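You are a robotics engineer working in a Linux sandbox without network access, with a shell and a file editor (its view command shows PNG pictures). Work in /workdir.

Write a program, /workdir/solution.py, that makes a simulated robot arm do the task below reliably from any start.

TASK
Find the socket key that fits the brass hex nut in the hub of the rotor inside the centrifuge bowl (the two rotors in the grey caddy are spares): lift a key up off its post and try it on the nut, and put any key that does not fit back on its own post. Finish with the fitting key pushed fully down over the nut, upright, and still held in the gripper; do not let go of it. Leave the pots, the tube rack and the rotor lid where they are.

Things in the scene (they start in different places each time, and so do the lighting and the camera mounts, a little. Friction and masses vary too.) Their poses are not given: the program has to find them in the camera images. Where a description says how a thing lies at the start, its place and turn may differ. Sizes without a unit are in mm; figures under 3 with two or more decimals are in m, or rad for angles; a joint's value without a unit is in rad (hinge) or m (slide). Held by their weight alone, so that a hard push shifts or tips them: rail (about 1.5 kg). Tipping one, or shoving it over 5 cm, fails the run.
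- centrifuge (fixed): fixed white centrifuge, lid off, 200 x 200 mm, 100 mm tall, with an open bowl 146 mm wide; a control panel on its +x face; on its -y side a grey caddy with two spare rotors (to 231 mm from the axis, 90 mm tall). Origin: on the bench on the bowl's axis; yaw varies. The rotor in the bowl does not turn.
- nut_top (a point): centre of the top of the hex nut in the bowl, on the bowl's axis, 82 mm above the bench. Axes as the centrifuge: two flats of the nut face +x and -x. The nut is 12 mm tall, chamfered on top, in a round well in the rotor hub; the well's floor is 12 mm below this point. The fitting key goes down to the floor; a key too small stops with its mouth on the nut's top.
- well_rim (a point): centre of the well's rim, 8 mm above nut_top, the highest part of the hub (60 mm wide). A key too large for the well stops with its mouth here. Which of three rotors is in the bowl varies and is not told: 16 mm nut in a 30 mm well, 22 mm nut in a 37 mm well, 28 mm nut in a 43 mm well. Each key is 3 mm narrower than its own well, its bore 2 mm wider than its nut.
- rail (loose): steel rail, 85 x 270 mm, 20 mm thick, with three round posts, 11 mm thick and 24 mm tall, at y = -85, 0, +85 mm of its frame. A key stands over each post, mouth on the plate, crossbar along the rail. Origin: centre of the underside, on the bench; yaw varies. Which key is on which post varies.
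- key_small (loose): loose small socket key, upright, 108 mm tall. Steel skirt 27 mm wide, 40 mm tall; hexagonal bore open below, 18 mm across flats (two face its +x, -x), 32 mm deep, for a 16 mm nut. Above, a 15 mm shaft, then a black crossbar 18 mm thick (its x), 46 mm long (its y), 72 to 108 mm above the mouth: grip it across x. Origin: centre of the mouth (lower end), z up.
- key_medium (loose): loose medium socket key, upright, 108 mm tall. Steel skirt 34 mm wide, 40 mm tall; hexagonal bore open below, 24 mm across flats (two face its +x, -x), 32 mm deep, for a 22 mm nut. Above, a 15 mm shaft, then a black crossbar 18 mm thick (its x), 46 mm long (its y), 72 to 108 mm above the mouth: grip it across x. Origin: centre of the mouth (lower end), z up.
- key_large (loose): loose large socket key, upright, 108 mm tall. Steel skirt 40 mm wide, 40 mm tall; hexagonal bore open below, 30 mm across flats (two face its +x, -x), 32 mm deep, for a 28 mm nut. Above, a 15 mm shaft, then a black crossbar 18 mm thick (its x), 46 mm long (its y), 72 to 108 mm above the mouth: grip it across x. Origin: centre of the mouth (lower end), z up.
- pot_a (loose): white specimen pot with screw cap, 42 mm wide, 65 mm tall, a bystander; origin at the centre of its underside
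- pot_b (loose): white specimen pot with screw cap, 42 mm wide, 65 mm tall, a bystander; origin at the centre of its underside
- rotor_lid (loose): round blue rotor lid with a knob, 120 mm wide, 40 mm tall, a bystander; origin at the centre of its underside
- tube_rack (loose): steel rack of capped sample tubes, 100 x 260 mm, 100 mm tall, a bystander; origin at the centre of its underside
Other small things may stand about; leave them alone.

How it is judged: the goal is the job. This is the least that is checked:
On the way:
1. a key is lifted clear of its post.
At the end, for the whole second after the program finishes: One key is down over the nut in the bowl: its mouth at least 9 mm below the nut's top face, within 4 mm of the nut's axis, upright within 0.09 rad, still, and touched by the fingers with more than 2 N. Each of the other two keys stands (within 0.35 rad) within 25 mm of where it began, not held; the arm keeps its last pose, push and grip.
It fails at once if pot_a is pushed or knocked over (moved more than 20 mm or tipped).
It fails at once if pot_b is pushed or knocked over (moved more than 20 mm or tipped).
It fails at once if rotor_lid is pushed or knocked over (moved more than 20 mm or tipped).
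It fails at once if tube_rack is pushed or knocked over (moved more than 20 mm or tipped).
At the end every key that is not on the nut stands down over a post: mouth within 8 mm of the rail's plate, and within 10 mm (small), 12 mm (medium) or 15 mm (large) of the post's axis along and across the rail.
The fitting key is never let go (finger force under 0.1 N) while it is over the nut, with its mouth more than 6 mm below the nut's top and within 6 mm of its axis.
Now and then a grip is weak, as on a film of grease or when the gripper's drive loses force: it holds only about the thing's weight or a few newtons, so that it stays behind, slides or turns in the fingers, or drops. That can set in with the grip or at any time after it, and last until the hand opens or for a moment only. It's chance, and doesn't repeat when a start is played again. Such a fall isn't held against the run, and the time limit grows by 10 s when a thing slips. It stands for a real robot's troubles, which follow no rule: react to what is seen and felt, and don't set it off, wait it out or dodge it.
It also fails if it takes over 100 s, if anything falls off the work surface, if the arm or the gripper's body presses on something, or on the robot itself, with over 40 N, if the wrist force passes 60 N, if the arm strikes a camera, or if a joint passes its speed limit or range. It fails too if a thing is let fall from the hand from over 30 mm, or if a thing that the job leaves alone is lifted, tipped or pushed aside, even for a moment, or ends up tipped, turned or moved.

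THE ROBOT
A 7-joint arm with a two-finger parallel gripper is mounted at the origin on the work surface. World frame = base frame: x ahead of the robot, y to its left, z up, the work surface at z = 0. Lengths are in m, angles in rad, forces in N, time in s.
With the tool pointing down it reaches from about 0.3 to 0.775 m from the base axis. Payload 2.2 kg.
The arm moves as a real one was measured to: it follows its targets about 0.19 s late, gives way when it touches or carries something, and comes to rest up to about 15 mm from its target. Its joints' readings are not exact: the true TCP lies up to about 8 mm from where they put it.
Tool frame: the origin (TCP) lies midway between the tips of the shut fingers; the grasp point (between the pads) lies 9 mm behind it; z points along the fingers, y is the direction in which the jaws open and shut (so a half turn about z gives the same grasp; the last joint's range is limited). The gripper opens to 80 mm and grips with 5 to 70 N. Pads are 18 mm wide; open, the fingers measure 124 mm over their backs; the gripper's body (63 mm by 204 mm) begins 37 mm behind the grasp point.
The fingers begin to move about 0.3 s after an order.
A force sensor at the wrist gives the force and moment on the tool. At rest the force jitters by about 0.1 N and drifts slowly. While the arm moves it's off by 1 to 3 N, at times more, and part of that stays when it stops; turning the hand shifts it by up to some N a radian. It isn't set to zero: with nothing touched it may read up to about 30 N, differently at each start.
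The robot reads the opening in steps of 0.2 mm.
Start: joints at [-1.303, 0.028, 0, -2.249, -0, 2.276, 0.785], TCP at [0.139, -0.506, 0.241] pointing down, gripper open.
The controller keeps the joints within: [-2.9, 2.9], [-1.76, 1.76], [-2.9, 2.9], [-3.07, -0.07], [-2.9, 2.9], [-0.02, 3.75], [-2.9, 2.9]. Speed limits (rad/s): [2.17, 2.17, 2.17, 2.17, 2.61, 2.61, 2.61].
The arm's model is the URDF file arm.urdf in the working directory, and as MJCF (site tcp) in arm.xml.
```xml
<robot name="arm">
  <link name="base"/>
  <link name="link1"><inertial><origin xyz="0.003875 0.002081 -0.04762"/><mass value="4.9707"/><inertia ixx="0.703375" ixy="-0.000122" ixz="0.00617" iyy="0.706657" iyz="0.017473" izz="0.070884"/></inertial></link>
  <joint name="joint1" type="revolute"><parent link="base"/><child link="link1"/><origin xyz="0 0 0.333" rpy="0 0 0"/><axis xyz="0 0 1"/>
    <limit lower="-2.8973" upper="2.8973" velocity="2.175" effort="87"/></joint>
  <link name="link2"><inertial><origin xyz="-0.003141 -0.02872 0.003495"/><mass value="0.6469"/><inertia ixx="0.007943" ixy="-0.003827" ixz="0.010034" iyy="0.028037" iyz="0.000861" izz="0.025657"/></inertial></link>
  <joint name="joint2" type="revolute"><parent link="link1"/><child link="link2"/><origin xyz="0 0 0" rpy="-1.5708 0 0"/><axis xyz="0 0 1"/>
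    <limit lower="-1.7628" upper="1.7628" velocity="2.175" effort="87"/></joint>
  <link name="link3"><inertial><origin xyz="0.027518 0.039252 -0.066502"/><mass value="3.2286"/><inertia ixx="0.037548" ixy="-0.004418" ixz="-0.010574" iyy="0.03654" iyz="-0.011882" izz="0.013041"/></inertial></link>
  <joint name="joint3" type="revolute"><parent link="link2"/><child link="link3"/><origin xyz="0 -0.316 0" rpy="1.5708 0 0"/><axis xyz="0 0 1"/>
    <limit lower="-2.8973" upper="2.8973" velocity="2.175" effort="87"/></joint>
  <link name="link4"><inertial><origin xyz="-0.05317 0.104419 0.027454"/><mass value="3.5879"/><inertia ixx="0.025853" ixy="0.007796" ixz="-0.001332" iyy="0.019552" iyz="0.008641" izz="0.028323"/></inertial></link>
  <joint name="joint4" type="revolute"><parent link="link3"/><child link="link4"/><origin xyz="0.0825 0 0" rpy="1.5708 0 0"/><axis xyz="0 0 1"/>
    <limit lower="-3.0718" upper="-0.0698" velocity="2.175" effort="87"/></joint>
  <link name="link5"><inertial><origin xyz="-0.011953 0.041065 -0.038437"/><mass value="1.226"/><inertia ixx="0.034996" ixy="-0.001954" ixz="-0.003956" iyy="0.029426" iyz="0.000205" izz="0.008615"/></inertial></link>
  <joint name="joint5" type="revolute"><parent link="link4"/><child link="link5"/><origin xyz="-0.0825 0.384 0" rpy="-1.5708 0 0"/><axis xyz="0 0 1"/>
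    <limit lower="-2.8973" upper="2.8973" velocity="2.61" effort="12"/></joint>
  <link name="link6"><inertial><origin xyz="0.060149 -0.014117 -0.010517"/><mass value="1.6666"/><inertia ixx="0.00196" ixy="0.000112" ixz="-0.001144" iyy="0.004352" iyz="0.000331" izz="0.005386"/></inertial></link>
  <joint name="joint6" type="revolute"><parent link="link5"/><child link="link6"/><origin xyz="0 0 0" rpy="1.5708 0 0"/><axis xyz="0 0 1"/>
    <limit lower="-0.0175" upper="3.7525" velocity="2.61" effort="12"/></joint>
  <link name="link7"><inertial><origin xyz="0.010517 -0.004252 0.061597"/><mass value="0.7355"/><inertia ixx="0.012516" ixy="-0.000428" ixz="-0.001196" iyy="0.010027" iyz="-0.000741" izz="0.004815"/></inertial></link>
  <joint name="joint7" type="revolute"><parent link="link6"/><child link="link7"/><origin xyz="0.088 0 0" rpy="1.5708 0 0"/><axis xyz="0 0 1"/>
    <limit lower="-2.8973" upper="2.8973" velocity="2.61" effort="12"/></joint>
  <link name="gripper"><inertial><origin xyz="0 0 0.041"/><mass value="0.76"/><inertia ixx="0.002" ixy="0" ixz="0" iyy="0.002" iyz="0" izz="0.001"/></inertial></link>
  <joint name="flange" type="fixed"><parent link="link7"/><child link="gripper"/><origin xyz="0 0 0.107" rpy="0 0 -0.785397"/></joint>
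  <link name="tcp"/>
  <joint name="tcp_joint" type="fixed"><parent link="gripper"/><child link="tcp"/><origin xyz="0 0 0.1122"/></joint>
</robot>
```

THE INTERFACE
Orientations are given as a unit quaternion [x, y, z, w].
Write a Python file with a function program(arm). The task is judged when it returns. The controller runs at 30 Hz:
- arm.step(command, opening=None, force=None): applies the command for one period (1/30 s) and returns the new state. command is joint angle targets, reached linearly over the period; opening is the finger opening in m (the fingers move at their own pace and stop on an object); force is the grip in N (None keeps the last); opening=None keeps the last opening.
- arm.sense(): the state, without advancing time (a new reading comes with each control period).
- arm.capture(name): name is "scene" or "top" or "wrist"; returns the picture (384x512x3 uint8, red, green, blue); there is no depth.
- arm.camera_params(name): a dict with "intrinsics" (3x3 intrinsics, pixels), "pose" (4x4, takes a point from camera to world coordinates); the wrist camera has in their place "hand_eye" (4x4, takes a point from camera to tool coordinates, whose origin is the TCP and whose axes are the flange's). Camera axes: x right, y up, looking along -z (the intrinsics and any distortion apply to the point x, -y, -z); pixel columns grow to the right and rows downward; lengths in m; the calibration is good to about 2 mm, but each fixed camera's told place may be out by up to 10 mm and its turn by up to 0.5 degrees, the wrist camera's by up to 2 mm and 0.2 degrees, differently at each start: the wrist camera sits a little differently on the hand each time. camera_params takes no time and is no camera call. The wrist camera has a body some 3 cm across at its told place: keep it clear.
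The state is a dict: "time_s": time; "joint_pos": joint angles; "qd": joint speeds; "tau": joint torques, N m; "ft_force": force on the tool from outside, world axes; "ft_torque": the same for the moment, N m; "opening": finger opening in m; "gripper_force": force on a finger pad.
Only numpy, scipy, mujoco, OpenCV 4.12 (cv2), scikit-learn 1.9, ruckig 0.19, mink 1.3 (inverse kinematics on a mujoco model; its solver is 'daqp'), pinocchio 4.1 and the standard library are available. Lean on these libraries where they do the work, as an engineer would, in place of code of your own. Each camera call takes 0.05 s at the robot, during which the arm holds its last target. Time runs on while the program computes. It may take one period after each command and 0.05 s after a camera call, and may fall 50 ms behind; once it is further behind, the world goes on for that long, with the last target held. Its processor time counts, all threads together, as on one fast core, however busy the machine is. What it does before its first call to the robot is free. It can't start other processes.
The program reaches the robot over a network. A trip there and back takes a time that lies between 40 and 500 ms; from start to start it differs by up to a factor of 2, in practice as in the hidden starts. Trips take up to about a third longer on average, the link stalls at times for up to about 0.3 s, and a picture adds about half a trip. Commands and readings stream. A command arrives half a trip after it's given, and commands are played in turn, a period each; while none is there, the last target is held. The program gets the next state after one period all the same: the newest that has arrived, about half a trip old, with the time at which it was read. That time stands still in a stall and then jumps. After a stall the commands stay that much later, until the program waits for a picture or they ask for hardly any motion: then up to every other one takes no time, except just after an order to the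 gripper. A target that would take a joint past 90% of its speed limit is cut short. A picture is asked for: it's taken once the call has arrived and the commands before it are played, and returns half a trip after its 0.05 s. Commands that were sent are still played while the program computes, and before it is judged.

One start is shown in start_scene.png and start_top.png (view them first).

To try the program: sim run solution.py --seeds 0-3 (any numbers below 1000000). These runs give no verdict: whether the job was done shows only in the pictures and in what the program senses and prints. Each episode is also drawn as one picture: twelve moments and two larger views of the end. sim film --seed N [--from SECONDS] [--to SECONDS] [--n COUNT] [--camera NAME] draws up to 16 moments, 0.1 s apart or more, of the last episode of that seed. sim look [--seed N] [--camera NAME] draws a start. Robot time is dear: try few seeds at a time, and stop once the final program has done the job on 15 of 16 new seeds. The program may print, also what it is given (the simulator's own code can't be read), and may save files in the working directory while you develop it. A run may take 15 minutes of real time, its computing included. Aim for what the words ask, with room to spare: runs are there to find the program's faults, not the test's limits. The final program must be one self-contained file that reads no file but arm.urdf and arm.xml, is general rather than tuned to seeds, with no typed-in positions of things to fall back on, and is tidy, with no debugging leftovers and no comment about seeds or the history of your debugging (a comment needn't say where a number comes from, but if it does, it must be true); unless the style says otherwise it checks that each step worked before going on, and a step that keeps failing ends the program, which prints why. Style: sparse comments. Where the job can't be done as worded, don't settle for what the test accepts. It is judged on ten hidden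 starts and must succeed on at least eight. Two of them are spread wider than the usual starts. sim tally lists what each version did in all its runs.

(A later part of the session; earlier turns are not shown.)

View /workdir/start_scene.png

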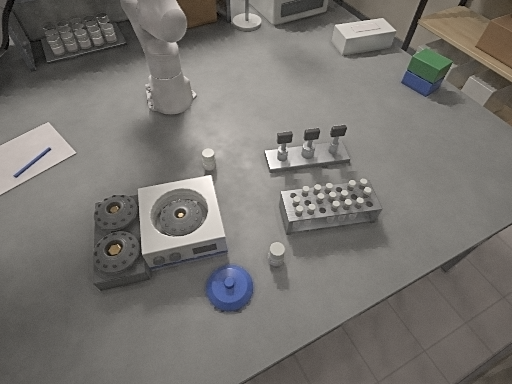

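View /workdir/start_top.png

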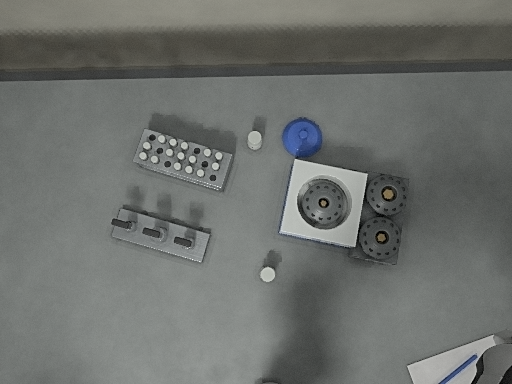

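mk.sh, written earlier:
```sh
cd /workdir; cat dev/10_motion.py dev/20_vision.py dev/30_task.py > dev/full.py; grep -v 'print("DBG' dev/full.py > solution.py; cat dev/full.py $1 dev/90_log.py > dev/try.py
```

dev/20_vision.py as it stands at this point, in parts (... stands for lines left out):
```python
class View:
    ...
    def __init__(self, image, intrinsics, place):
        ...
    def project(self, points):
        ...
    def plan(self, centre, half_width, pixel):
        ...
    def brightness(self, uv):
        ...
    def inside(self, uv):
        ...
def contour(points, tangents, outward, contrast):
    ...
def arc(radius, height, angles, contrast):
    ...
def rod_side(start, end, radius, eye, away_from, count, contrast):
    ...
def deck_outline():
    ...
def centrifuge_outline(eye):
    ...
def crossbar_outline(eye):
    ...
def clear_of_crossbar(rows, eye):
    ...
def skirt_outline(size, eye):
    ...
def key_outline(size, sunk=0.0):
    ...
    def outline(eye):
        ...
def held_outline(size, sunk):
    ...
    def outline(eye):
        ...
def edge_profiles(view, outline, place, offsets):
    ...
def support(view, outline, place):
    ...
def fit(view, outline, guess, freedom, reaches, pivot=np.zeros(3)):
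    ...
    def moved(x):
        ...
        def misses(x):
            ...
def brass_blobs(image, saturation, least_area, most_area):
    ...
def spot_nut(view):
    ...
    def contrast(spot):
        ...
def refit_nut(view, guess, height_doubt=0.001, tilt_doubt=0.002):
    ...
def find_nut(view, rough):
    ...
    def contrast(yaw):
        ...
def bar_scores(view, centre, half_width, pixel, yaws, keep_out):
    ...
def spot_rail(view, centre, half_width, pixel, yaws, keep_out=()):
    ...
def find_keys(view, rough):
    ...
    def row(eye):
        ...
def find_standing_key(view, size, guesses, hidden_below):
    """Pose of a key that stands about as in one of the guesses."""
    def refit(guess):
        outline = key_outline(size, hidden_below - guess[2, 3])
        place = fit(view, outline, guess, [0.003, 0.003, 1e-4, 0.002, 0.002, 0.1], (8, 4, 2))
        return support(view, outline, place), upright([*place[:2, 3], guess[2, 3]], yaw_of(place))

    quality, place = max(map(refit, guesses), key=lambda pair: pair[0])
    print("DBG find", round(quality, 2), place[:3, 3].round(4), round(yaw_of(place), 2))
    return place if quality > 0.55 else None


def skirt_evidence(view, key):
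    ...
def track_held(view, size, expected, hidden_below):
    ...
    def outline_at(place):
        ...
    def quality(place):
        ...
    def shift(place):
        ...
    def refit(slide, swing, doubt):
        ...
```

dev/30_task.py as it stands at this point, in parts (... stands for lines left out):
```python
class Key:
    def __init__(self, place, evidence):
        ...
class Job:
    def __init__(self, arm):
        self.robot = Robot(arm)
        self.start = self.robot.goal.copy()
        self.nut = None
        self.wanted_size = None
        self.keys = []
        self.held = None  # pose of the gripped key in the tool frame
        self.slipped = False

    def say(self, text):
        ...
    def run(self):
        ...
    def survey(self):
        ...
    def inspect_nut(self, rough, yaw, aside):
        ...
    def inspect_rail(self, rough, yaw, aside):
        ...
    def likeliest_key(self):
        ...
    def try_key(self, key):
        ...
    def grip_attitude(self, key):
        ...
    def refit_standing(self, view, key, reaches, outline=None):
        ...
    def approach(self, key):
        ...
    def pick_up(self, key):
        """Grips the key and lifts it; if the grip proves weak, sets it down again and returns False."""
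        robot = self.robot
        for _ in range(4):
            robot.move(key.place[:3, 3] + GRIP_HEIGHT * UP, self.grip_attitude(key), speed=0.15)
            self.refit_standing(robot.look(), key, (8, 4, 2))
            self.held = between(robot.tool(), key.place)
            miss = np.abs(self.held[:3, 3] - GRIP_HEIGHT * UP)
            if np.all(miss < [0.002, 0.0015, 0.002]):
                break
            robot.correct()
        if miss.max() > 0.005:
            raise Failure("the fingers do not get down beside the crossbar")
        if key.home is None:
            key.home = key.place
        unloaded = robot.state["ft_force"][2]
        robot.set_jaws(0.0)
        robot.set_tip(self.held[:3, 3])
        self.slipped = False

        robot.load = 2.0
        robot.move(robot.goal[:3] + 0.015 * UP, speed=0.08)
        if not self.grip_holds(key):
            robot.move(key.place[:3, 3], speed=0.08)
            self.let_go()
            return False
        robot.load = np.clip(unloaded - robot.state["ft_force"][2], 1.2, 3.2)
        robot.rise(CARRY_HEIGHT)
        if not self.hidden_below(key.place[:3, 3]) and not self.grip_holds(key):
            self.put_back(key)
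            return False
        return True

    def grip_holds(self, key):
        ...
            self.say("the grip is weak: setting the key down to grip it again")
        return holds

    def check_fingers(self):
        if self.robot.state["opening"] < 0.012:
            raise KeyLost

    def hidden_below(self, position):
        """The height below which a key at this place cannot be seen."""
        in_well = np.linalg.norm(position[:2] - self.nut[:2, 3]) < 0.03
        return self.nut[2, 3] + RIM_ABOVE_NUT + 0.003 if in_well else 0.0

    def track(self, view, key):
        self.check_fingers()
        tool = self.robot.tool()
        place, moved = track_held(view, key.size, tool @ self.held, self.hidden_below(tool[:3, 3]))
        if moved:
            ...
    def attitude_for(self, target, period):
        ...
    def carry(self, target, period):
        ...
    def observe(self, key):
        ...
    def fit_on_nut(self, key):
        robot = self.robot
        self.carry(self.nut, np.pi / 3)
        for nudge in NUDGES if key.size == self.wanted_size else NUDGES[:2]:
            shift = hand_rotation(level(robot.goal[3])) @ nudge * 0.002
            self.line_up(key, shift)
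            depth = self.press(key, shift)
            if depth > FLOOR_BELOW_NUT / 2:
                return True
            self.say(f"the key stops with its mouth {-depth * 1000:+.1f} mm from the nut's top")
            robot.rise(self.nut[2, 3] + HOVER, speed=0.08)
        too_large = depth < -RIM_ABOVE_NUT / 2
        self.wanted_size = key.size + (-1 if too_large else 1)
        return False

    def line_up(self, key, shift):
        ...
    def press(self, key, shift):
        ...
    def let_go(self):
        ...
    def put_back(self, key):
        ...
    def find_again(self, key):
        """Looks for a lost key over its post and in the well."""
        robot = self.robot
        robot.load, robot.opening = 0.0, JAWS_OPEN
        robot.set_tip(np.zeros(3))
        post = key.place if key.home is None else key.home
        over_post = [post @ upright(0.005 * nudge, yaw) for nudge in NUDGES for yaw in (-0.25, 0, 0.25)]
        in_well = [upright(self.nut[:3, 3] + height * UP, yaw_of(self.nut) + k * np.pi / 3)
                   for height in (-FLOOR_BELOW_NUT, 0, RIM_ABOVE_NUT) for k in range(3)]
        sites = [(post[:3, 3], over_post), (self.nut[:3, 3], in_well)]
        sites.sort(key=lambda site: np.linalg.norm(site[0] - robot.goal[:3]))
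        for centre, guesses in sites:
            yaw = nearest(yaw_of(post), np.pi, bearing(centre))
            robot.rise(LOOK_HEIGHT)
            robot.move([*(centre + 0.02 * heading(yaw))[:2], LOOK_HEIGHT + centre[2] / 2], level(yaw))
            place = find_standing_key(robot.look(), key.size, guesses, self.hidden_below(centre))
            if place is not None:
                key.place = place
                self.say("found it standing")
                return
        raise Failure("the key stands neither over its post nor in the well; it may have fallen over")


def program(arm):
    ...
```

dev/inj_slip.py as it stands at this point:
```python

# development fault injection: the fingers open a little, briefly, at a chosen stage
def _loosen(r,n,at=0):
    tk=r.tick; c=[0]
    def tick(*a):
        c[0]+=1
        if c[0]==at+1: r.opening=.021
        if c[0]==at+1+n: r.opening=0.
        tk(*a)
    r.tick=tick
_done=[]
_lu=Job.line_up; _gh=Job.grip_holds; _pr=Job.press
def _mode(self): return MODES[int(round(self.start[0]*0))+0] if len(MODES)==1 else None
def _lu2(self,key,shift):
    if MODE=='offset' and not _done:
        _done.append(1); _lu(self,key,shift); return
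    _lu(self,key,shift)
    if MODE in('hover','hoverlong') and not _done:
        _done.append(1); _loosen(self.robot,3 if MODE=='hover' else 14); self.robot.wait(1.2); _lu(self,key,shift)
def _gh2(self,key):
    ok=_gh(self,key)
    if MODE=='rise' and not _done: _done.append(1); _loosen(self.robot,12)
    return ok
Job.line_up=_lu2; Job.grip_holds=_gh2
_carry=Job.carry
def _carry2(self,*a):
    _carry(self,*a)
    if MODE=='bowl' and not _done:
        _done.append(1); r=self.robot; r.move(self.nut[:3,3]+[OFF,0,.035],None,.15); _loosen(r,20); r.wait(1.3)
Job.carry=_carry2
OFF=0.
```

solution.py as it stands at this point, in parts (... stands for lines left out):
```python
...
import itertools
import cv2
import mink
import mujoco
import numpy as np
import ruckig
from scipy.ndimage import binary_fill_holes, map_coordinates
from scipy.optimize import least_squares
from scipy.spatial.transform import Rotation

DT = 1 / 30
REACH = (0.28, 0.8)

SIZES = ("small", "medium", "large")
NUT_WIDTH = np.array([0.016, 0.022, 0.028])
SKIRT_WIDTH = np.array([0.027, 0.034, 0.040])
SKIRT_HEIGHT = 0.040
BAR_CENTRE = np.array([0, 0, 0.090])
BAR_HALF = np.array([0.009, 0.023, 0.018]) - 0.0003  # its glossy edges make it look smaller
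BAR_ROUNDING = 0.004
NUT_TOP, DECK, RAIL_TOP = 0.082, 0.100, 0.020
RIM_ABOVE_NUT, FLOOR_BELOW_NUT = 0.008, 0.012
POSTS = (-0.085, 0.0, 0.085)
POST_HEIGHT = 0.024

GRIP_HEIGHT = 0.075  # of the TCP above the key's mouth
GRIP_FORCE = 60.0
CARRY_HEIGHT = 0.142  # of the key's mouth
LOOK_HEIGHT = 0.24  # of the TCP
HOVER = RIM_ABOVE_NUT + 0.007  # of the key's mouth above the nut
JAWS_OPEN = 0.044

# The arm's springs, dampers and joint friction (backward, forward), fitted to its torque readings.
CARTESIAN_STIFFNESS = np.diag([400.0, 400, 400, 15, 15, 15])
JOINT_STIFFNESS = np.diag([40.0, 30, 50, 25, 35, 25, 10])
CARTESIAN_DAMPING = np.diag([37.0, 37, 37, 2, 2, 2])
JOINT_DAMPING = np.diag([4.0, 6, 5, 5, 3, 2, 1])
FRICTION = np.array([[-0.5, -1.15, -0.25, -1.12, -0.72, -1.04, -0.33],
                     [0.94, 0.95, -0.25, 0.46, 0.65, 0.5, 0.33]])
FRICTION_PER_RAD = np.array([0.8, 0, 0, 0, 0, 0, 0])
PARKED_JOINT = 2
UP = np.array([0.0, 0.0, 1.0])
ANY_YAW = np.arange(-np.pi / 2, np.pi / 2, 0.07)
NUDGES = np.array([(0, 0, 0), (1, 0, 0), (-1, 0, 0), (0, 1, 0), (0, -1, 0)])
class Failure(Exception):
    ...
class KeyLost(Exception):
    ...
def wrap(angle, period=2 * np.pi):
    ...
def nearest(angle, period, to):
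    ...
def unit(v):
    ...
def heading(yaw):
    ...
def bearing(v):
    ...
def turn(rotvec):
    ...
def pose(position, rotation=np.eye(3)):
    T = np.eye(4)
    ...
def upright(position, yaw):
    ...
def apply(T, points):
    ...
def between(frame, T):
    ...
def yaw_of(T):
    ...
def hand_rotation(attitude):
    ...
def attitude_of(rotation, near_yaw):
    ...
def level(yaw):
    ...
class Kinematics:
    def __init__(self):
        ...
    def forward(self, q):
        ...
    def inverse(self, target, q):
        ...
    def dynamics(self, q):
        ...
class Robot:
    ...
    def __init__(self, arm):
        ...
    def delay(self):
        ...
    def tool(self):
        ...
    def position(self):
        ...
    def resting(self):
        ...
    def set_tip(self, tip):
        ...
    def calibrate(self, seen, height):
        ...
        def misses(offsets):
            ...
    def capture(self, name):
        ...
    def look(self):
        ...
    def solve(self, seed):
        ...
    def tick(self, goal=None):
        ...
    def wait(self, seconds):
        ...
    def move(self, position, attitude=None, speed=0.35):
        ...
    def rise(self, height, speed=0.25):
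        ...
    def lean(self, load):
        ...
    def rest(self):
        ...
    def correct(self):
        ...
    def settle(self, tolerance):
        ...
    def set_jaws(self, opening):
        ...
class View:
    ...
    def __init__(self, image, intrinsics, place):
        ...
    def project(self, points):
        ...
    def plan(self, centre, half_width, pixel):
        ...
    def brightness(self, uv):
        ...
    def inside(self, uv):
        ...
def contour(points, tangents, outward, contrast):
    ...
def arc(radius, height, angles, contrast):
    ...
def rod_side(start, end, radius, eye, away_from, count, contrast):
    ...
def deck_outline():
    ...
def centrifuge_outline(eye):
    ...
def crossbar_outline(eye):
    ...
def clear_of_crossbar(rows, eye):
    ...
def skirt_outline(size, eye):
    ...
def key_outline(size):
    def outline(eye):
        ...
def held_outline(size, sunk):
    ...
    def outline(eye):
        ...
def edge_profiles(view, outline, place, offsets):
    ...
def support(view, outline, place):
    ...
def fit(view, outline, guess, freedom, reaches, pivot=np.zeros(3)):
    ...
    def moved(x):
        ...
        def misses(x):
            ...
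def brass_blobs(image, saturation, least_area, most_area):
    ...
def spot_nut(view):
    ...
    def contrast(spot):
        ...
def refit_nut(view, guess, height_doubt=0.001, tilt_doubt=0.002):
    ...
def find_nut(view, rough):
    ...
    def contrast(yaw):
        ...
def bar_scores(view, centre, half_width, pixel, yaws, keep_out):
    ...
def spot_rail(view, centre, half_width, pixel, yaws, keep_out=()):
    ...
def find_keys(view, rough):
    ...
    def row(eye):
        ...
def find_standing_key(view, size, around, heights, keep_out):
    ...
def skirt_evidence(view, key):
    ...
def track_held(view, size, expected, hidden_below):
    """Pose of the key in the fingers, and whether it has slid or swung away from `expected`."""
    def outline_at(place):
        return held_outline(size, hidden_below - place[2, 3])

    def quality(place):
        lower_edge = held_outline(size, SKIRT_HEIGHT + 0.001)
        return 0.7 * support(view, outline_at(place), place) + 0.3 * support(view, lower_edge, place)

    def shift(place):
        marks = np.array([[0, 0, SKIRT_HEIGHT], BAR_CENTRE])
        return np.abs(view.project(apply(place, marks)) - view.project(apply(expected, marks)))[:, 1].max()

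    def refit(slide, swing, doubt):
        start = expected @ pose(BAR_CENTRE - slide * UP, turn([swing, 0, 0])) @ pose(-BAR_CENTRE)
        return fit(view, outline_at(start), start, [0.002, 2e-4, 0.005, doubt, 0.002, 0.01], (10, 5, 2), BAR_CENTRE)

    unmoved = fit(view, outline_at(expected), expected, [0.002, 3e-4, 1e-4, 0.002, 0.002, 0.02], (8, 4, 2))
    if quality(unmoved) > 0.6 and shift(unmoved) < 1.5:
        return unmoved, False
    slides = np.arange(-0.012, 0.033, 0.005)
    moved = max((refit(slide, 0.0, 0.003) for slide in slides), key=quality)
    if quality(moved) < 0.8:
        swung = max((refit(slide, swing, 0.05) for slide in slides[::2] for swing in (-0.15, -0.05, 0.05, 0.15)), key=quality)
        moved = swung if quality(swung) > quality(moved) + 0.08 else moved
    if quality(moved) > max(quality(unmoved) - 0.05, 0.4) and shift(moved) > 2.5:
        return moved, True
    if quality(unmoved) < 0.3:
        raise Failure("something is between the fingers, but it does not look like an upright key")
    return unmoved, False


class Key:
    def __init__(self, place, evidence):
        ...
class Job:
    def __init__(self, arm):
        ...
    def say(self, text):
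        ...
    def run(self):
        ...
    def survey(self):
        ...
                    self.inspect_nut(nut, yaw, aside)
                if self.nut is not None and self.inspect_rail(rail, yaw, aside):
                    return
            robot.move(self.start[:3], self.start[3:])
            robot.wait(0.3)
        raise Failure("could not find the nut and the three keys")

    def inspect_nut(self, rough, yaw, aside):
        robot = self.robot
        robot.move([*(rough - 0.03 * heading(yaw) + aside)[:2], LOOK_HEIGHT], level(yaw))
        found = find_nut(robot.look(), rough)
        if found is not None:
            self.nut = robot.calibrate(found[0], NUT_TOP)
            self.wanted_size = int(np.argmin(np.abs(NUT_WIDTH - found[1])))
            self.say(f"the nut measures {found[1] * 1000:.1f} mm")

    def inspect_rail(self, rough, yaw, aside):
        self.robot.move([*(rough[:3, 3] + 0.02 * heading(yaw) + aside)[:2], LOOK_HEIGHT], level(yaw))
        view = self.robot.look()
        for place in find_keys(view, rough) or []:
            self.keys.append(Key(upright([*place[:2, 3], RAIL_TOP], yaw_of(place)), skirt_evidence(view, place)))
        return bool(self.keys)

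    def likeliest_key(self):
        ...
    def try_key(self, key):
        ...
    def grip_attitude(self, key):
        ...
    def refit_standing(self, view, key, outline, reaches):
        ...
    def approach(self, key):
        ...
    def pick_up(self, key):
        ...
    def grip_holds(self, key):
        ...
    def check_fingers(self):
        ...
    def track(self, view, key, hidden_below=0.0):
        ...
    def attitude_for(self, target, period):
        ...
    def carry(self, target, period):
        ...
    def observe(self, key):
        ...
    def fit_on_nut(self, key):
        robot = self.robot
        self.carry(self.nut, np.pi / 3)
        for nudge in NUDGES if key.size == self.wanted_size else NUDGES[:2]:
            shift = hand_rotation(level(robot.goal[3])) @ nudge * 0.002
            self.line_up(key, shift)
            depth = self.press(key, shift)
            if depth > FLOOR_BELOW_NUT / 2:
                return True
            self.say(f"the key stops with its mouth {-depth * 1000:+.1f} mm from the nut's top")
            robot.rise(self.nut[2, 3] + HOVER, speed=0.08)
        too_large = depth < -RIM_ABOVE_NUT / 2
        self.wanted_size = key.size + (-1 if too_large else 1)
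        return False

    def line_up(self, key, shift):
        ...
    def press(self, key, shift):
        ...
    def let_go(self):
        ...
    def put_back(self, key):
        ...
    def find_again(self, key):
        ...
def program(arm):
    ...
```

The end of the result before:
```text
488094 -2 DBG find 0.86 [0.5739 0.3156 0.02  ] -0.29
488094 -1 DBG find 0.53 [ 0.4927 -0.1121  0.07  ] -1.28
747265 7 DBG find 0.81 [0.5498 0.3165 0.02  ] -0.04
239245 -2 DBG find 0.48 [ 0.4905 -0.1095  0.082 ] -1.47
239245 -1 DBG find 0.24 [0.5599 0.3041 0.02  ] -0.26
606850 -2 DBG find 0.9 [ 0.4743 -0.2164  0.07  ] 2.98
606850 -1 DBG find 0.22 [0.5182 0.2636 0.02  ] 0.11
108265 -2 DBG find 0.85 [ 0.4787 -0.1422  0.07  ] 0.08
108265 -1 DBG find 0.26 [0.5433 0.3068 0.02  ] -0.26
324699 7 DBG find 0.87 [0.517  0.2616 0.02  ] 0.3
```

```bash
cd /workdir; python - <<'E'
s=open('/workdir/dev/20_vision.py').read()
s=s.replace("quality > 0.55 else None","quality > 0.66 else None")
open('/workdir/dev/20_vision.py','w').write(s)
s=open('/workdir/dev/30_task.py').read()
s=s.replace('''        robot.load = 2.0
        robot.move(''','''        robot.load = 2.0
        if self.over_well(key.place[:3, 3]):
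            return True

        robot.move(''').replace("        self.slipped = False\n\n        robot.load","        self.slipped = False\n        robot.load")
s=s.replace("if not self.hidden_below(key.place[:3, 3]) and not self.grip_holds(key):","if not self.grip_holds(key):")
s=s.replace('''    def hidden_below(self, position):
        """The height below which a key at this place cannot be seen."""
        in_well = np.linalg.norm(position[:2] - self.nut[:2, 3]) < 0.03
        return self.nut[2, 3] + RIM_ABOVE_NUT + 0.003 if in_well else 0.0
''','''    def over_well(self, position):
        return np.linalg.norm(position[:2] - self.nut[:2, 3]) < 0.03

    def hidden_below(self, position):
        """The height below which a key at this place cannot be seen."""
        return self.nut[2, 3] + RIM_ABOVE_NUT + 0.003 if self.over_well(position) else 0.0
''')
s=s.replace('''        self.carry(self.nut, np.pi / 3)
''','''        if not self.over_well(robot.goal[:3]):
            self.carry(self.nut, np.pi / 3)
''')
s=s.replace('"""Grips the key and lifts it; if','"""Grips the key and lifts it off its post; if')
open('/workdir/dev/30_task.py','w').write(s)
s=open('/workdir/dev/inj_slip.py').read()
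s=s.replace('''        _done.append(1); _lu(self,key,shift); return''','''        _done.append(1); a=self.nut[0,3]*1e3; shift+=.003*heading(a); print('offset',shift)''')
open('/workdir/dev/inj_slip.py','w').write(s)
E
for m in "rise 5,9" "bowl 6,9" "offset 7,11,12"; do set -- $m; (cat dev/inj_slip.py; echo "MODE='$1'") > dev/inj.py; sh dev/mk.sh dev/inj.py; echo "#### $m"; sim run dev/try.py --seeds $2 | grep -v "DBG (\|DBG stand\|drawn"; done
```

```text
#### rise 5,9
seed 5: ran (32.72 s, 0.93 s of it while the program computed)
  peaks (forces smoothed over 0.04 s; joint_speed as a share of its limit): {'wrist_N': 5.35, 'joint_speed': 0.53}
  printed:
      2.8 s  the nut measures 22.3 mm
      7.4 s  trying the medium key
     12.3 s  the key is no longer in the fingers
    DBG find 0.85 [0.5741 0.316  0.02  ] -0.29
     15.2 s  found it standing
    DBG miss [ 2.  -2.5 13.8] [ 0.3 -0.6 75.3] [0.004 0.001]
    DBG miss [ 0.7  0.5 14.9] [ 0.3 -0.6 75.3] [0.004 0.001]
    DBG miss [ 0.2  0.6 14.9] [ 0.3 -0.6 75.3] [0.004 0.001]
    DBG miss [ 0.1  0.2 15. ] [ 0.3 -0.7 75.3] [0.004 0.001]
    DBG press [  0.5   0.  -12.5] 0.9 59.944040179252625
    DBG press [  0.6   0.1 -12.6] 5.8 59.9383682012558
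     31.3 s  the medium key fits: 12.6 mm down over the nut, 0.6 mm off its axis, pressed with 5.8 N
    data/run_248600.pkl
seed 9: ran (30.42 s, 0.78 s of it while the program computed)
  peaks (forces smoothed over 0.04 s; joint_speed as a share of its limit): {'wrist_N': 5.57, 'joint_speed': 0.53}
  printed:
      2.6 s  the nut measures 16.0 mm
      7.3 s  trying the small key
     12.1 s  the key is no longer in the fingers
    DBG find 0.81 [0.5484 0.3172 0.02  ] -0.03
     14.9 s  found it standing
    DBG miss [ 0.7 -0.3 13.9] [ 0.2 -0.1 75.2] [-0.001 -0.   ]
    DBG miss [ 0.4 -0.2 15. ] [ 0.3 -0.2 75.2] [-0.001 -0.   ]
    DBG press [  0.7  -0.1 -12.3] 0.9 59.853243827819824
    DBG press [  0.8  -0.  -12.4] 5.8 59.84425663948059
     29.0 s  the small key fits: 12.4 mm down over the nut, 0.8 mm off its axis, pressed with 5.8 N
    data/run_984492.pkl
2 run
#### bowl 6,9
seed 6: ran (32.03 s, 0.69 s of it while the program computed)
  peaks (forces smoothed over 0.04 s; joint_speed as a share of its limit): {'wrist_N': 6.73, 'joint_speed': 0.59}
  printed:
      2.7 s  the nut measures 28.3 mm
      8.1 s  trying the large key
     18.2 s  the key is no longer in the fingers
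    DBG find 0.94 [ 0.4738 -0.2163  0.0698] 3.04
     21.0 s  found it standing
    DBG miss [-1.2  0.3 12.8] [-0.6 -1.1 75. ] [-0.002 -0.001]
    DBG miss [ 0.2  0.4 13.2] [-0.6 -1.  75. ] [-0.004 -0.001]
    DBG press [  0.    0.5 -12.2] 1.2 59.964516162872314
    DBG press [  0.1   0.5 -12.2] 6.6 59.96310353279114
     30.6 s  the large key fits: 12.2 mm down over the nut, 0.6 mm off its axis, pressed with 6.6 N
    data/run_926104.pkl
seed 9: ran (38.9 s, 1.31 s of it while the program computed)
  peaks (forces smoothed over 0.04 s; joint_speed as a share of its limit): {'wrist_N': 7.93, 'joint_speed': 0.54}
  printed:
      2.6 s  the nut measures 16.0 mm
      7.2 s  trying the small key
     10.5 s  the grip is weak: setting the key down to grip it again
     22.9 s  the key is no longer in the fingers
    DBG find 0.88 [ 0.4784 -0.1422  0.0698] 0.08
     26.1 s  found it standing
    DBG miss [ 0.1 -0.4 16.2] [-0.8 -0.4 74.9] [-0.004 -0.001]
     33.7 s  the key moved in the fingers: -4 mm, -0.00 rad
    DBG press [  0.6  -0.5 -11.6] 1.9 11.332067102193832
     34.9 s  the key moved in the fingers: +13 mm, +0.00 rad
    DBG press [-0.9  1.1 -9.9] -0.0 11.331562846899033
     36.2 s  the key moved in the fingers: +6 mm, +0.00 rad
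    DBG press [-2.2  1.5 -9.4] -0.0 11.327886432409286
    DBG press [-2.1  1.3 -9.6] 2.8 11.326064765453339
     37.5 s  the small key fits: 9.6 mm down over the nut, 2.4 mm off its axis, pressed with 2.8 N
    data/run_765760.pkl
2 run
#### offset 7,11,12
seed 7: ran (28.26 s, 0.46 s of it while the program computed)
  peaks (forces smoothed over 0.04 s; joint_speed as a share of its limit): {'wrist_N': 13.16, 'joint_speed': 0.55}
  printed:
      2.7 s  the nut measures 28.1 mm
      8.0 s  trying the large key
    offset [0.00183006 0.00237716 0.        ]
    DBG miss [ 2.1  0.2 15.4] [ 0.4 -2.5 75.3] [-0.     0.003]
    DBG miss [-0.3 -0.6 15.6] [ 0.5 -2.5 75.3] [-0.001  0.003]
    DBG miss [-0.5 -0.5 15.3] [ 0.5 -2.5 75.3] [-0.001  0.004]
    DBG miss [-0.3 -0.6 15.4] [ 0.5 -2.5 75.3] [-0.002  0.004]
    DBG miss [-0.4 -0.5 15.1] [ 0.5 -2.5 75.3] [-0.002  0.005]
    DBG press [3.9 1.4 7.4] 14.5 60.00966668128967
     22.3 s  the key stops with its mouth +7.4 mm from the nut's top
    DBG miss [ 0.1  0.1 14.9] [ 0.6 -2.5 75.3] [-0.002  0.006]
    DBG press [  0.6   1.  -11.9] 2.3 59.99373257160187
    DBG press [  0.5   0.9 -12. ] 6.9 59.997037053108215
     26.9 s  the large key fits: 12.0 mm down over the nut, 1.1 mm off its axis, pressed with 6.9 N
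    data/run_102208.pkl
seed 11: ran (32.02 s, 0.67 s of it while the program computed)
  peaks (forces smoothed over 0.04 s; joint_speed as a share of its limit): {'wrist_N': 17.13, 'joint_speed': 0.53}
  printed:
      2.4 s  the nut measures 22.0 mm
      7.4 s  trying the medium key
    offset [ 0.00220874 -0.00203014  0.        ]
    DBG miss [-1.5  1.  15.6] [-0.8 -0.8 75.4] [ 0.006 -0.   ]
    DBG miss [ 0.3 -0.2 15.2] [-0.8 -0.8 75.4] [ 0.007 -0.001]
    DBG press [ 2.9 -2.6  7.2] 16.4 60.00457584857941
     18.4 s  the key stops with its mouth +7.2 mm from the nut's top
    DBG miss [-0.1 -0.8 15.6] [-0.8 -0.7 75.5] [ 0.007 -0.001]
    DBG miss [-0.5 -0.5 15.2] [-0.8 -0.7 75.5] [ 0.007 -0.002]
    DBG miss [-0.  -0.7 15.1] [-0.8 -0.7 75.5] [ 0.007 -0.002]
    DBG miss [ 0.5  0.3 15.1] [-0.9 -0.7 75.5] [ 0.007 -0.002]
    DBG press [1.8 1.6 6.8] 14.7 60.02998352050781
     24.5 s  the key stops with its mouth +6.8 mm from the nut's top
    DBG miss [ 1.3  0.5 14.5] [-0.8 -0.7 75.5] [ 0.006 -0.003]
    DBG miss [ 0.6  0.1 15. ] [-0.8 -0.8 75.5] [ 0.007 -0.003]
    DBG miss [ 0.5  0.1 14.9] [-0.9 -0.7 75.6] [ 0.007 -0.002]
    DBG press [ -0.3  -1.4 -11.7] 0.9 59.97704207897186
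    DBG press [ -0.2  -1.4 -11.8] 5.8 59.976478815078735
     30.6 s  the medium key fits: 11.8 mm down over the nut, 1.4 mm off its axis, pressed with 5.8 N
    data/run_731543.pkl
seed 12: ran (25.39 s, 0.95 s of it while the program computed)
  peaks (forces smoothed over 0.04 s; joint_speed as a share of its limit): {'wrist_N': 11.19, 'joint_speed': 0.54}
  printed:
      2.8 s  the nut measures 16.4 mm
      7.7 s  trying the small key
    offset [0.00052486 0.00295373 0.        ]
    DBG miss [ 1.7 -2.6 15.6] [ 0.1 -1.9 75.4] [0.005 0.001]
    DBG miss [-0.2 -0.9 15.6] [ 0.1 -1.9 75.4] [0.006 0.002]
    DBG miss [-0.2 -0.2 15.2] [ 0.1 -1.9 75.4] [0.006 0.002]
     19.3 s  the key moved in the fingers: +3 mm, +0.00 rad
    DBG press [1.2 1.8 7.8] 11.2 60.02600312232971
     19.3 s  the key stops with its mouth +7.8 mm from the nut's top
    DBG miss [ 0.2  0.4 15. ] [ 0.2 -2.1 72.7] [0.006 0.003]
    DBG press [ 0.4  0.2 -7.8] 2.0 59.97704029083252
    DBG press [  1.1  -0.  -10.9] 6.6 59.9809455871582
     24.0 s  the small key fits: 10.9 mm down over the nut, 1.1 mm off its axis, pressed with 6.6 N
    data/run_504628.pkl
3 run
```

```bash
cd /workdir; python - <<'E'
s=open('/workdir/dev/20_vision.py').read()
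s=s.replace("slides = np.arange(-0.012, 0.033, 0.005)","slides = np.arange(-0.022, 0.033, 0.005)")
s=s.replace('''        swung = max((refit(slide, swing, 0.05) for slide in slides[::2] for swing in (-0.15, -0.05, 0.05, 0.15)), key=quality)''','''        starts = itertools.product(slides[::2], (-0.15, -0.05, 0.05, 0.15))
        swung = max((refit(slide, swing, 0.05) for slide, swing in starts), key=quality)''')
open('/workdir/dev/20_vision.py','w').write(s)
s=open('/workdir/dev/10_motion.py').read()
s=s.replace("JAWS_OPEN = 0.044","JAWS_OPEN = 0.042").replace("REACH = (0.28, 0.8)","REACH = (0.28, 0.8)\nLOOK_REACH = 0.76")
open('/workdir/dev/10_motion.py','w').write(s)
s=open('/workdir/dev/30_task.py').read()
s=s.replace("@ nudge * 0.002","@ nudge * 0.0015")
s=s.replace('''    def inspect_nut(self, rough, yaw, aside):
        robot = self.robot
        robot.move([*(rough - 0.03 * heading(yaw) + aside)[:2], LOOK_HEIGHT], level(yaw))
        found = find_nut(robot.look(), rough)
        if found is not None:
            self.nut = robot.calibrate(''','''    def look_from(self, spot, yaw, height=LOOK_HEIGHT):
        within_reach = spot[:2] * min(1.0, LOOK_REACH / np.linalg.norm(spot[:2]))
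        self.robot.move([*within_reach, height], level(yaw))
        return self.robot.look()

    def inspect_nut(self, rough, yaw, aside):
        found = find_nut(self.look_from(rough - 0.03 * heading(yaw) + aside, yaw), rough)
        if found is not None:
            self.nut = self.robot.calibrate(''')
s=s.replace('''        self.robot.move([*(rough[:3, 3] + 0.02 * heading(yaw) + aside)[:2], LOOK_HEIGHT], level(yaw))
        view = self.robot.look()
''','''        view = self.look_from(rough[:3, 3] + 0.02 * heading(yaw) + aside, yaw)
''')
s=s.replace('''            robot.move([*(centre + 0.02 * heading(yaw))[:2], LOOK_HEIGHT + centre[2] / 2], level(yaw))
            place = find_standing_key(robot.look(), key''','''            view = self.look_from(centre + 0.02 * heading(yaw), yaw, LOOK_HEIGHT + centre[2] / 2)
            place = find_standing_key(view, key''')
open('/workdir/dev/30_task.py','w').write(s)
E
sh dev/mk.sh; python -m pyflakes solution.py 2>&1 | head; awk 'length>120' solution.py; sed -n '1,60p;/^class Key:/,$p' solution.py; wc -l solution.py
```

```bash
cd /workdir; sim run solution.py --seeds 2000-2007 | grep -v drawn
```

```text
"""Finds the socket key that fits the rotor nut and pushes it down over the nut."""
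import itertools

import cv2
import mink
import mujoco
import numpy as np
import ruckig
from scipy.ndimage import binary_fill_holes, map_coordinates
from scipy.optimize import least_squares
from scipy.spatial.transform import Rotation

DT = 1 / 30
REACH = (0.28, 0.8)
LOOK_REACH = 0.76

SIZES = ("small", "medium", "large")
NUT_WIDTH = np.array([0.016, 0.022, 0.028])
SKIRT_WIDTH = np.array([0.027, 0.034, 0.040])
SKIRT_HEIGHT = 0.040
BAR_CENTRE = np.array([0, 0, 0.090])
BAR_HALF = np.array([0.009, 0.023, 0.018]) - 0.0003  # its glossy edges make it look smaller
BAR_ROUNDING = 0.004
NUT_TOP, DECK, RAIL_TOP = 0.082, 0.100, 0.020
RIM_ABOVE_NUT, FLOOR_BELOW_NUT = 0.008, 0.012
POSTS = (-0.085, 0.0, 0.085)
POST_HEIGHT = 0.024

GRIP_HEIGHT = 0.075  # of the TCP above the key's mouth
GRIP_FORCE = 60.0
CARRY_HEIGHT = 0.142  # of the key's mouth
LOOK_HEIGHT = 0.24  # of the TCP
HOVER = RIM_ABOVE_NUT + 0.007  # of the key's mouth above the nut
JAWS_OPEN = 0.042

# The arm's springs, dampers and joint friction (backward, forward), fitted to its torque readings.
CARTESIAN_STIFFNESS = np.diag([400.0, 400, 400, 15, 15, 15])
JOINT_STIFFNESS = np.diag([40.0, 30, 50, 25, 35, 25, 10])
CARTESIAN_DAMPING = np.diag([37.0, 37, 37, 2, 2, 2])
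JOINT_DAMPING = np.diag([4.0, 6, 5, 5, 3, 2, 1])
FRICTION = np.array([[-0.5, -1.15, -0.25, -1.12, -0.72, -1.04, -0.33],
                     [0.94, 0.95, -0.25, 0.46, 0.65, 0.5, 0.33]])
FRICTION_PER_RAD = np.array([0.8, 0, 0, 0, 0, 0, 0])
PARKED_JOINT = 2

UP = np.array([0.0, 0.0, 1.0])
ANY_YAW = np.arange(-np.pi / 2, np.pi / 2, 0.07)
NUDGES = np.array([(0, 0, 0), (1, 0, 0), (-1, 0, 0), (0, 1, 0), (0, -1, 0)])


class Failure(Exception):
    pass


class KeyLost(Exception):
    pass


def wrap(angle, period=2 * np.pi):
    return (angle + period / 2) % period - period / 2
class Key:
    def __init__(self, place, evidence):
        self.place = place
        self.home = None
        self.evidence = evidence
        self.size = None
        self.misfit = False


class Job:
    def __init__(self, arm):
        self.robot = Robot(arm)
        self.start = self.robot.goal.copy()
        self.nut = None
        self.wanted_size = None
        self.keys = []
        self.held = None  # pose of the gripped key in the tool frame
        self.slipped = False

    def say(self, text):
        print(f"{self.robot.state['time_s']:5.1f} s  {text}")

    def run(self):
        self.survey()
        while not all(key.misfit for key in self.keys):
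            key = self.likeliest_key()
            self.approach(key)
            # The closer look may change which key seems the right one.
            if key is self.likeliest_key() and self.try_key(key):
                return
        raise Failure("none of the three keys went down over the nut")

    def survey(self):
        robot = self.robot
        for attempt, camera in enumerate(("top", "scene", "top", "scene")):
            view = robot.capture(camera)
            nut = spot_nut(view) if self.nut is None else self.nut[:3, 3]
            rail = None if nut is None else spot_rail(view, (0.45, 0), 0.56, 0.004, ANY_YAW, [(nut, 0.115)])
            if rail is not None:
                yaw = nearest(yaw_of(rail), np.pi, bearing(rail[:, 3]))
                aside = -0.015 * attempt * heading(yaw)  # a new viewpoint escapes glare
                if self.nut is None:
                    self.inspect_nut(nut, yaw, aside)
                if self.nut is not None and self.inspect_rail(rail, yaw, aside):
                    return
            robot.move(self.start[:3], self.start[3:])
            robot.wait(0.3)
        raise Failure("could not find the nut and the three keys")

    def look_from(self, spot, yaw, height=LOOK_HEIGHT):
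        within_reach = spot[:2] * min(1.0, LOOK_REACH / np.linalg.norm(spot[:2]))
        self.robot.move([*within_reach, height], level(yaw))
        return self.robot.look()

    def inspect_nut(self, rough, yaw, aside):
        found = find_nut(self.look_from(rough - 0.03 * heading(yaw) + aside, yaw), rough)
        if found is not None:
            self.nut = self.robot.calibrate(found[0], NUT_TOP)
            self.wanted_size = int(np.argmin(np.abs(NUT_WIDTH - found[1])))
            self.say(f"the nut measures {found[1] * 1000:.1f} mm")

    def inspect_rail(self, rough, yaw, aside):
        view = self.look_from(rough[:3, 3] + 0.02 * heading(yaw) + aside, yaw)
        for place in find_keys(view, rough) or []:
            self.keys.append(Key(upright([*place[:2, 3], RAIL_TOP], yaw_of(place)), skirt_evidence(view, place)))
        return bool(self.keys)

    def likeliest_key(self):
        sizes = max(itertools.permutations(range(3)),
                    key=lambda sizes: sum(key.evidence[size] for key, size in zip(self.keys, sizes)))
        for key, size in zip(self.keys, sizes):
            key.size = size
        return min((key for key in self.keys if not key.misfit), key=lambda key: abs(key.size - self.wanted_size))

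    def try_key(self, key):
        """Tries a key on the nut, and puts it back if it does not fit."""
        self.say(f"trying the {SIZES[key.size]} key")
        for _ in range(5):
            try:
                if self.pick_up(key):
                    if not key.misfit and self.fit_on_nut(key):
                        return True
                    key.misfit = True
                    self.say("it does not fit: putting it back")
                    self.put_back(key)
                    return False
            except KeyLost:
                self.say("the key is no longer in the fingers")
                self.find_again(key)
            self.approach(key)
        raise Failure("the key keeps slipping out of the grip")

    def grip_attitude(self, key):
        return level(nearest(yaw_of(key.place) + np.pi / 2, np.pi, bearing(key.place[:, 3]) + np.pi / 4))

    def refit_standing(self, view, key, reaches, outline=None):
        outline = outline or key_outline(key.size, self.hidden_below(key.place[:3, 3]) - key.place[2, 3])
        place = fit(view, outline, key.place, [0.004, 0.004, 1e-4, 0.001, 0.001, 0.05], reaches)
        if support(view, outline, place) < 0.35:
            return False
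        key.place = upright([*place[:2, 3], key.place[2, 3]], yaw_of(place))
        return True

    def approach(self, key):
        """Brings the open fingers over a standing key and takes a closer look at it."""
        robot = self.robot
        robot.opening = JAWS_OPEN
        for _ in range(2):
            robot.move(key.place[:3, 3] + 0.135 * UP, self.grip_attitude(key))
            view = robot.look()
            if self.refit_standing(view, key, (16, 10, 5, 2), crossbar_outline):
                if key.home is None:
                    key.evidence = key.evidence + skirt_evidence(view, key.place)
                self.refit_standing(view, key, (4, 2))
                robot.correct()
                return
            self.find_again(key)
        raise Failure("cannot make out the key from close by")

    def pick_up(self, key):
        """Grips the key and lifts it off its post; if the grip proves weak, sets it down again and returns False."""
        robot = self.robot
        for _ in range(4):
            robot.move(key.place[:3, 3] + GRIP_HEIGHT * UP, self.grip_attitude(key), speed=0.15)
            self.refit_standing(robot.look(), key, (8, 4, 2))
            self.held = between(robot.tool(), key.place)
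            miss = np.abs(self.held[:3, 3] - GRIP_HEIGHT * UP)
            if np.all(miss < [0.002, 0.0015, 0.002]):
                break
            robot.correct()
        if miss.max() > 0.005:
            raise Failure("the fingers do not get down beside the crossbar")
        if key.home is None:
            key.home = key.place
        unloaded = robot.state["ft_force"][2]
        robot.set_jaws(0.0)
        robot.set_tip(self.held[:3, 3])
        self.slipped = False
        robot.load = 2.0
        if self.over_well(key.place[:3, 3]):
            return True

        robot.move(robot.goal[:3] + 0.015 * UP, speed=0.08)
        if not self.grip_holds(key):
            robot.move(key.place[:3, 3], speed=0.08)
            self.let_go()
            return False
        robot.load = np.clip(unloaded - robot.state["ft_force"][2], 1.2, 3.2)
        robot.rise(CARRY_HEIGHT)
        if not self.grip_holds(key):
            self.put_back(key)
            return False
        return True

    def grip_holds(self, key):
        self.track(self.robot.look(), key)
        holds = not self.slipped and self.robot.state["gripper_force"] > 0.7 * GRIP_FORCE
        if not holds:
            self.say("the grip is weak: setting the key down to grip it again")
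        return holds

    def check_fingers(self):
        if self.robot.state["opening"] < 0.012:
            raise KeyLost

    def over_well(self, position):
        return np.linalg.norm(position[:2] - self.nut[:2, 3]) < 0.03

    def hidden_below(self, position):
        """The height below which a key at this place cannot be seen."""
        return self.nut[2, 3] + RIM_ABOVE_NUT + 0.003 if self.over_well(position) else 0.0

    def track(self, view, key):
        self.check_fingers()
        tool = self.robot.tool()
        place, moved = track_held(view, key.size, tool @ self.held, self.hidden_below(tool[:3, 3]))
        if moved:
            self.slipped = True
            change = between(tool @ self.held, place)
            self.say(f"the key moved in the fingers: {change[2, 3] * 1000:+.0f} mm, {change[1, 2]:+.2f} rad")
        self.held = between(tool, place)
        self.robot.set_tip(self.held[:3, 3])

    def attitude_for(self, target, period):
        """The hand's attitude, close to its present one, that lines the held key up with the target."""
        goal = self.robot.goal
        yaw = nearest(yaw_of(target), period, yaw_of(hand_rotation(goal[3:]) @ self.held[:3, :3]))
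        return attitude_of(turn(yaw * UP) @ self.held[:3, :3].T, goal[3])

    def carry(self, target, period):
        self.robot.rise(CARRY_HEIGHT)
        self.robot.move([*target[:2, 3], CARRY_HEIGHT], self.attitude_for(target, period))
        self.check_fingers()

    def observe(self, key):
        """Looks at the centrifuge and the held key together; returns the mouth's place from the nut."""
        for _ in range(3):
            view = self.robot.look()
            nut = refit_nut(view, self.nut)
            if nut is not None:
                self.nut = nut
                self.track(view, key)
                return self.robot.position() - nut[:3, 3]
        raise Failure("lost sight of the centrifuge")

    def fit_on_nut(self, key):
        robot = self.robot
        if not self.over_well(robot.goal[:3]):
            self.carry(self.nut, np.pi / 3)
        for nudge in NUDGES if key.size == self.wanted_size else NUDGES[:2]:
            shift = hand_rotation(level(robot.goal[3])) @ nudge * 0.0015
            self.line_up(key, shift)
            depth = self.press(key, shift)
            if depth > FLOOR_BELOW_NUT / 2:
                return True
            self.say(f"the key stops with its mouth {-depth * 1000:+.1f} mm from the nut's top")
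            robot.rise(self.nut[2, 3] + HOVER, speed=0.08)
        too_large = depth < -RIM_ABOVE_NUT / 2
        self.wanted_size = key.size + (-1 if too_large else 1)
        return False

    def line_up(self, key, shift):
        robot = self.robot
        for _ in range(5):
            robot.move(self.nut[:3, 3] + shift + HOVER * UP, self.attitude_for(self.nut, np.pi / 3), speed=0.15)
            miss = self.observe(key) - shift
            slid_into_well = miss[2] < RIM_ABOVE_NUT - 0.004
            if np.hypot(*miss[:2]) < 0.0006 or slid_into_well:
                return
            if miss[2] > RIM_ABOVE_NUT + 0.001:
                robot.correct()

    def press(self, key, shift):
        """Lowers the key, and presses it home if it goes over the nut; returns how deep it got."""
        robot = self.robot
        hanging, weight = robot.state["ft_force"][2], robot.load
        robot.move(self.nut[:3, 3] + shift - (FLOOR_BELOW_NUT + 0.001) * UP, speed=0.03)
        mouth = self.observe(key)
        if -mouth[2] <= FLOOR_BELOW_NUT / 2:
            return -mouth[2]
        for force in (5.0, 8.0, 11.0):
            robot.lean(-force)
            mouth = self.observe(key)
            push = robot.state["ft_force"][2] - hanging - weight
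            doubt = 0.004 if self.slipped else 0.002
            if -mouth[2] > FLOOR_BELOW_NUT - doubt and push > 1.5 and robot.state["gripper_force"] > 2.5:
                self.say(f"the {SIZES[key.size]} key fits: {-mouth[2] * 1000:.1f} mm down over the nut, "
                         f"{np.hypot(*mouth[:2]) * 1000:.1f} mm off its axis, pressed with {push:.1f} N")
                return -mouth[2]
        raise Failure(f"the key is {-mouth[2] * 1000:.1f} mm down over the nut but not firmly pressed home")

    def let_go(self):
        robot = self.robot
        robot.load = 0.0
        robot.set_jaws(JAWS_OPEN)
        robot.set_tip(np.zeros(3))
        robot.rise(robot.goal[2] + 0.06)

    def put_back(self, key):
        robot = self.robot
        self.carry(key.home, np.pi)
        for nudge in NUDGES:
            spot = apply(key.home, 0.004 * nudge)
            above = spot + (POST_HEIGHT + 0.008) * UP
            robot.move(above, speed=0.2)
            self.track(robot.look(), key)
            robot.move(above, self.attitude_for(key.home, np.pi))
            robot.settle(0.0012)
            robot.move(spot - 0.003 * UP, speed=0.05)
            self.track(robot.look(), key)
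            if robot.position()[2] < RAIL_TOP + 0.005:
                key.place = key.home
                self.let_go()
                return
            robot.rise(above[2], speed=0.08)
        raise Failure("the key does not go back down over its post")

    def find_again(self, key):
        """Looks for a lost key over its post and in the well."""
        robot = self.robot
        robot.load, robot.opening = 0.0, JAWS_OPEN
        robot.set_tip(np.zeros(3))
        post = key.place if key.home is None else key.home
        over_post = [post @ upright(0.005 * nudge, yaw) for nudge in NUDGES for yaw in (-0.25, 0, 0.25)]
        in_well = [upright(self.nut[:3, 3] + height * UP, yaw_of(self.nut) + k * np.pi / 3)
                   for height in (-FLOOR_BELOW_NUT, 0, RIM_ABOVE_NUT) for k in range(3)]
        sites = [(post[:3, 3], over_post), (self.nut[:3, 3], in_well)]
        sites.sort(key=lambda site: np.linalg.norm(site[0] - robot.goal[:3]))
        for centre, guesses in sites:
            yaw = nearest(yaw_of(post), np.pi, bearing(centre))
            robot.rise(LOOK_HEIGHT)
            view = self.look_from(centre + 0.02 * heading(yaw), yaw, LOOK_HEIGHT + centre[2] / 2)
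            place = find_standing_key(view, key.size, guesses, self.hidden_below(centre))
            if place is not None:
                key.place = place
                self.say("found it standing")
                return
        raise Failure("the key stands neither over its post nor in the well; it may have fallen over")


def program(arm):
    job = Job(arm)
    try:
        job.run()
    except Failure as failure:
        job.say(f"stopped: {failure}")
910 solution.py
```

```text
seed 2000: ran (20.53 s, 0.48 s of it while the program computed)
  peaks (forces smoothed over 0.04 s; joint_speed as a share of its limit): {'wrist_N': 5.57, 'joint_speed': 0.56}
  printed:
      2.6 s  the nut measures 23.1 mm
      7.5 s  trying the medium key
     19.1 s  the medium key fits: 12.1 mm down over the nut, 0.5 mm off its axis, pressed with 5.0 N
seed 2001: ran (21.41 s, 0.33 s of it while the program computed)
  peaks (forces smoothed over 0.04 s; joint_speed as a share of its limit): {'wrist_N': 5.17, 'joint_speed': 0.49}
  printed:
      2.9 s  the nut measures 22.6 mm
      7.9 s  trying the medium key
     20.1 s  the medium key fits: 12.6 mm down over the nut, 0.5 mm off its axis, pressed with 5.1 N
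seed 2002: ran (19.8 s, 0.42 s of it while the program computed)
  peaks (forces smoothed over 0.04 s; joint_speed as a share of its limit): {'wrist_N': 5.7, 'joint_speed': 0.58}
  printed:
      2.6 s  the nut measures 16.3 mm
      7.3 s  trying the small key
     18.4 s  the small key fits: 12.2 mm down over the nut, 0.4 mm off its axis, pressed with 5.1 N
seed 2003: ran (20.11 s, 0.39 s of it while the program computed)
  peaks (forces smoothed over 0.04 s; joint_speed as a share of its limit): {'wrist_N': 5.86, 'joint_speed': 0.59}
  printed:
      2.6 s  the nut measures 22.3 mm
      7.4 s  trying the medium key
     18.7 s  the medium key fits: 11.5 mm down over the nut, 0.3 mm off its axis, pressed with 5.8 N
seed 2004: ran (28.59 s, 0.62 s of it while the program computed)
  peaks (forces smoothed over 0.04 s; joint_speed as a share of its limit): {'wrist_N': 5.76, 'joint_speed': 0.54}
  printed:
      2.9 s  the nut measures 28.2 mm
      7.8 s  trying the large key
     11.4 s  the key moved in the fingers: -17 mm, +0.00 rad
     11.4 s  the grip is weak: setting the key down to grip it again
     27.2 s  the large key fits: 11.6 mm down over the nut, 0.9 mm off its axis, pressed with 6.0 N
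seed 2005: ran (20.97 s, 0.57 s of it while the program computed)
  peaks (forces smoothed over 0.04 s; joint_speed as a share of its limit): {'wrist_N': 5.45, 'joint_speed': 0.58}
  printed:
      3.0 s  the nut measures 28.8 mm
      7.8 s  trying the large key
     19.5 s  the large key fits: 12.0 mm down over the nut, 0.6 mm off its axis, pressed with 5.3 N
seed 2006: ran (21.76 s, 0.56 s of it while the program computed)
  peaks (forces smoothed over 0.04 s; joint_speed as a share of its limit): {'wrist_N': 5.78, 'joint_speed': 0.58}
  printed:
      2.8 s  the nut measures 16.3 mm
      7.9 s  trying the small key
     20.3 s  the small key fits: 11.9 mm down over the nut, 0.4 mm off its axis, pressed with 5.5 N
seed 2007: ran (24.61 s, 0.42 s of it while the program computed)
  peaks (forces smoothed over 0.04 s; joint_speed as a share of its limit): {'wrist_N': 5.77, 'joint_speed': 0.53}
  printed:
      2.8 s  the nut measures 16.1 mm
      8.3 s  trying the small key
     23.2 s  the small key fits: 12.1 mm down over the nut, 0.7 mm off its axis, pressed with 6.4 N
8 run
```

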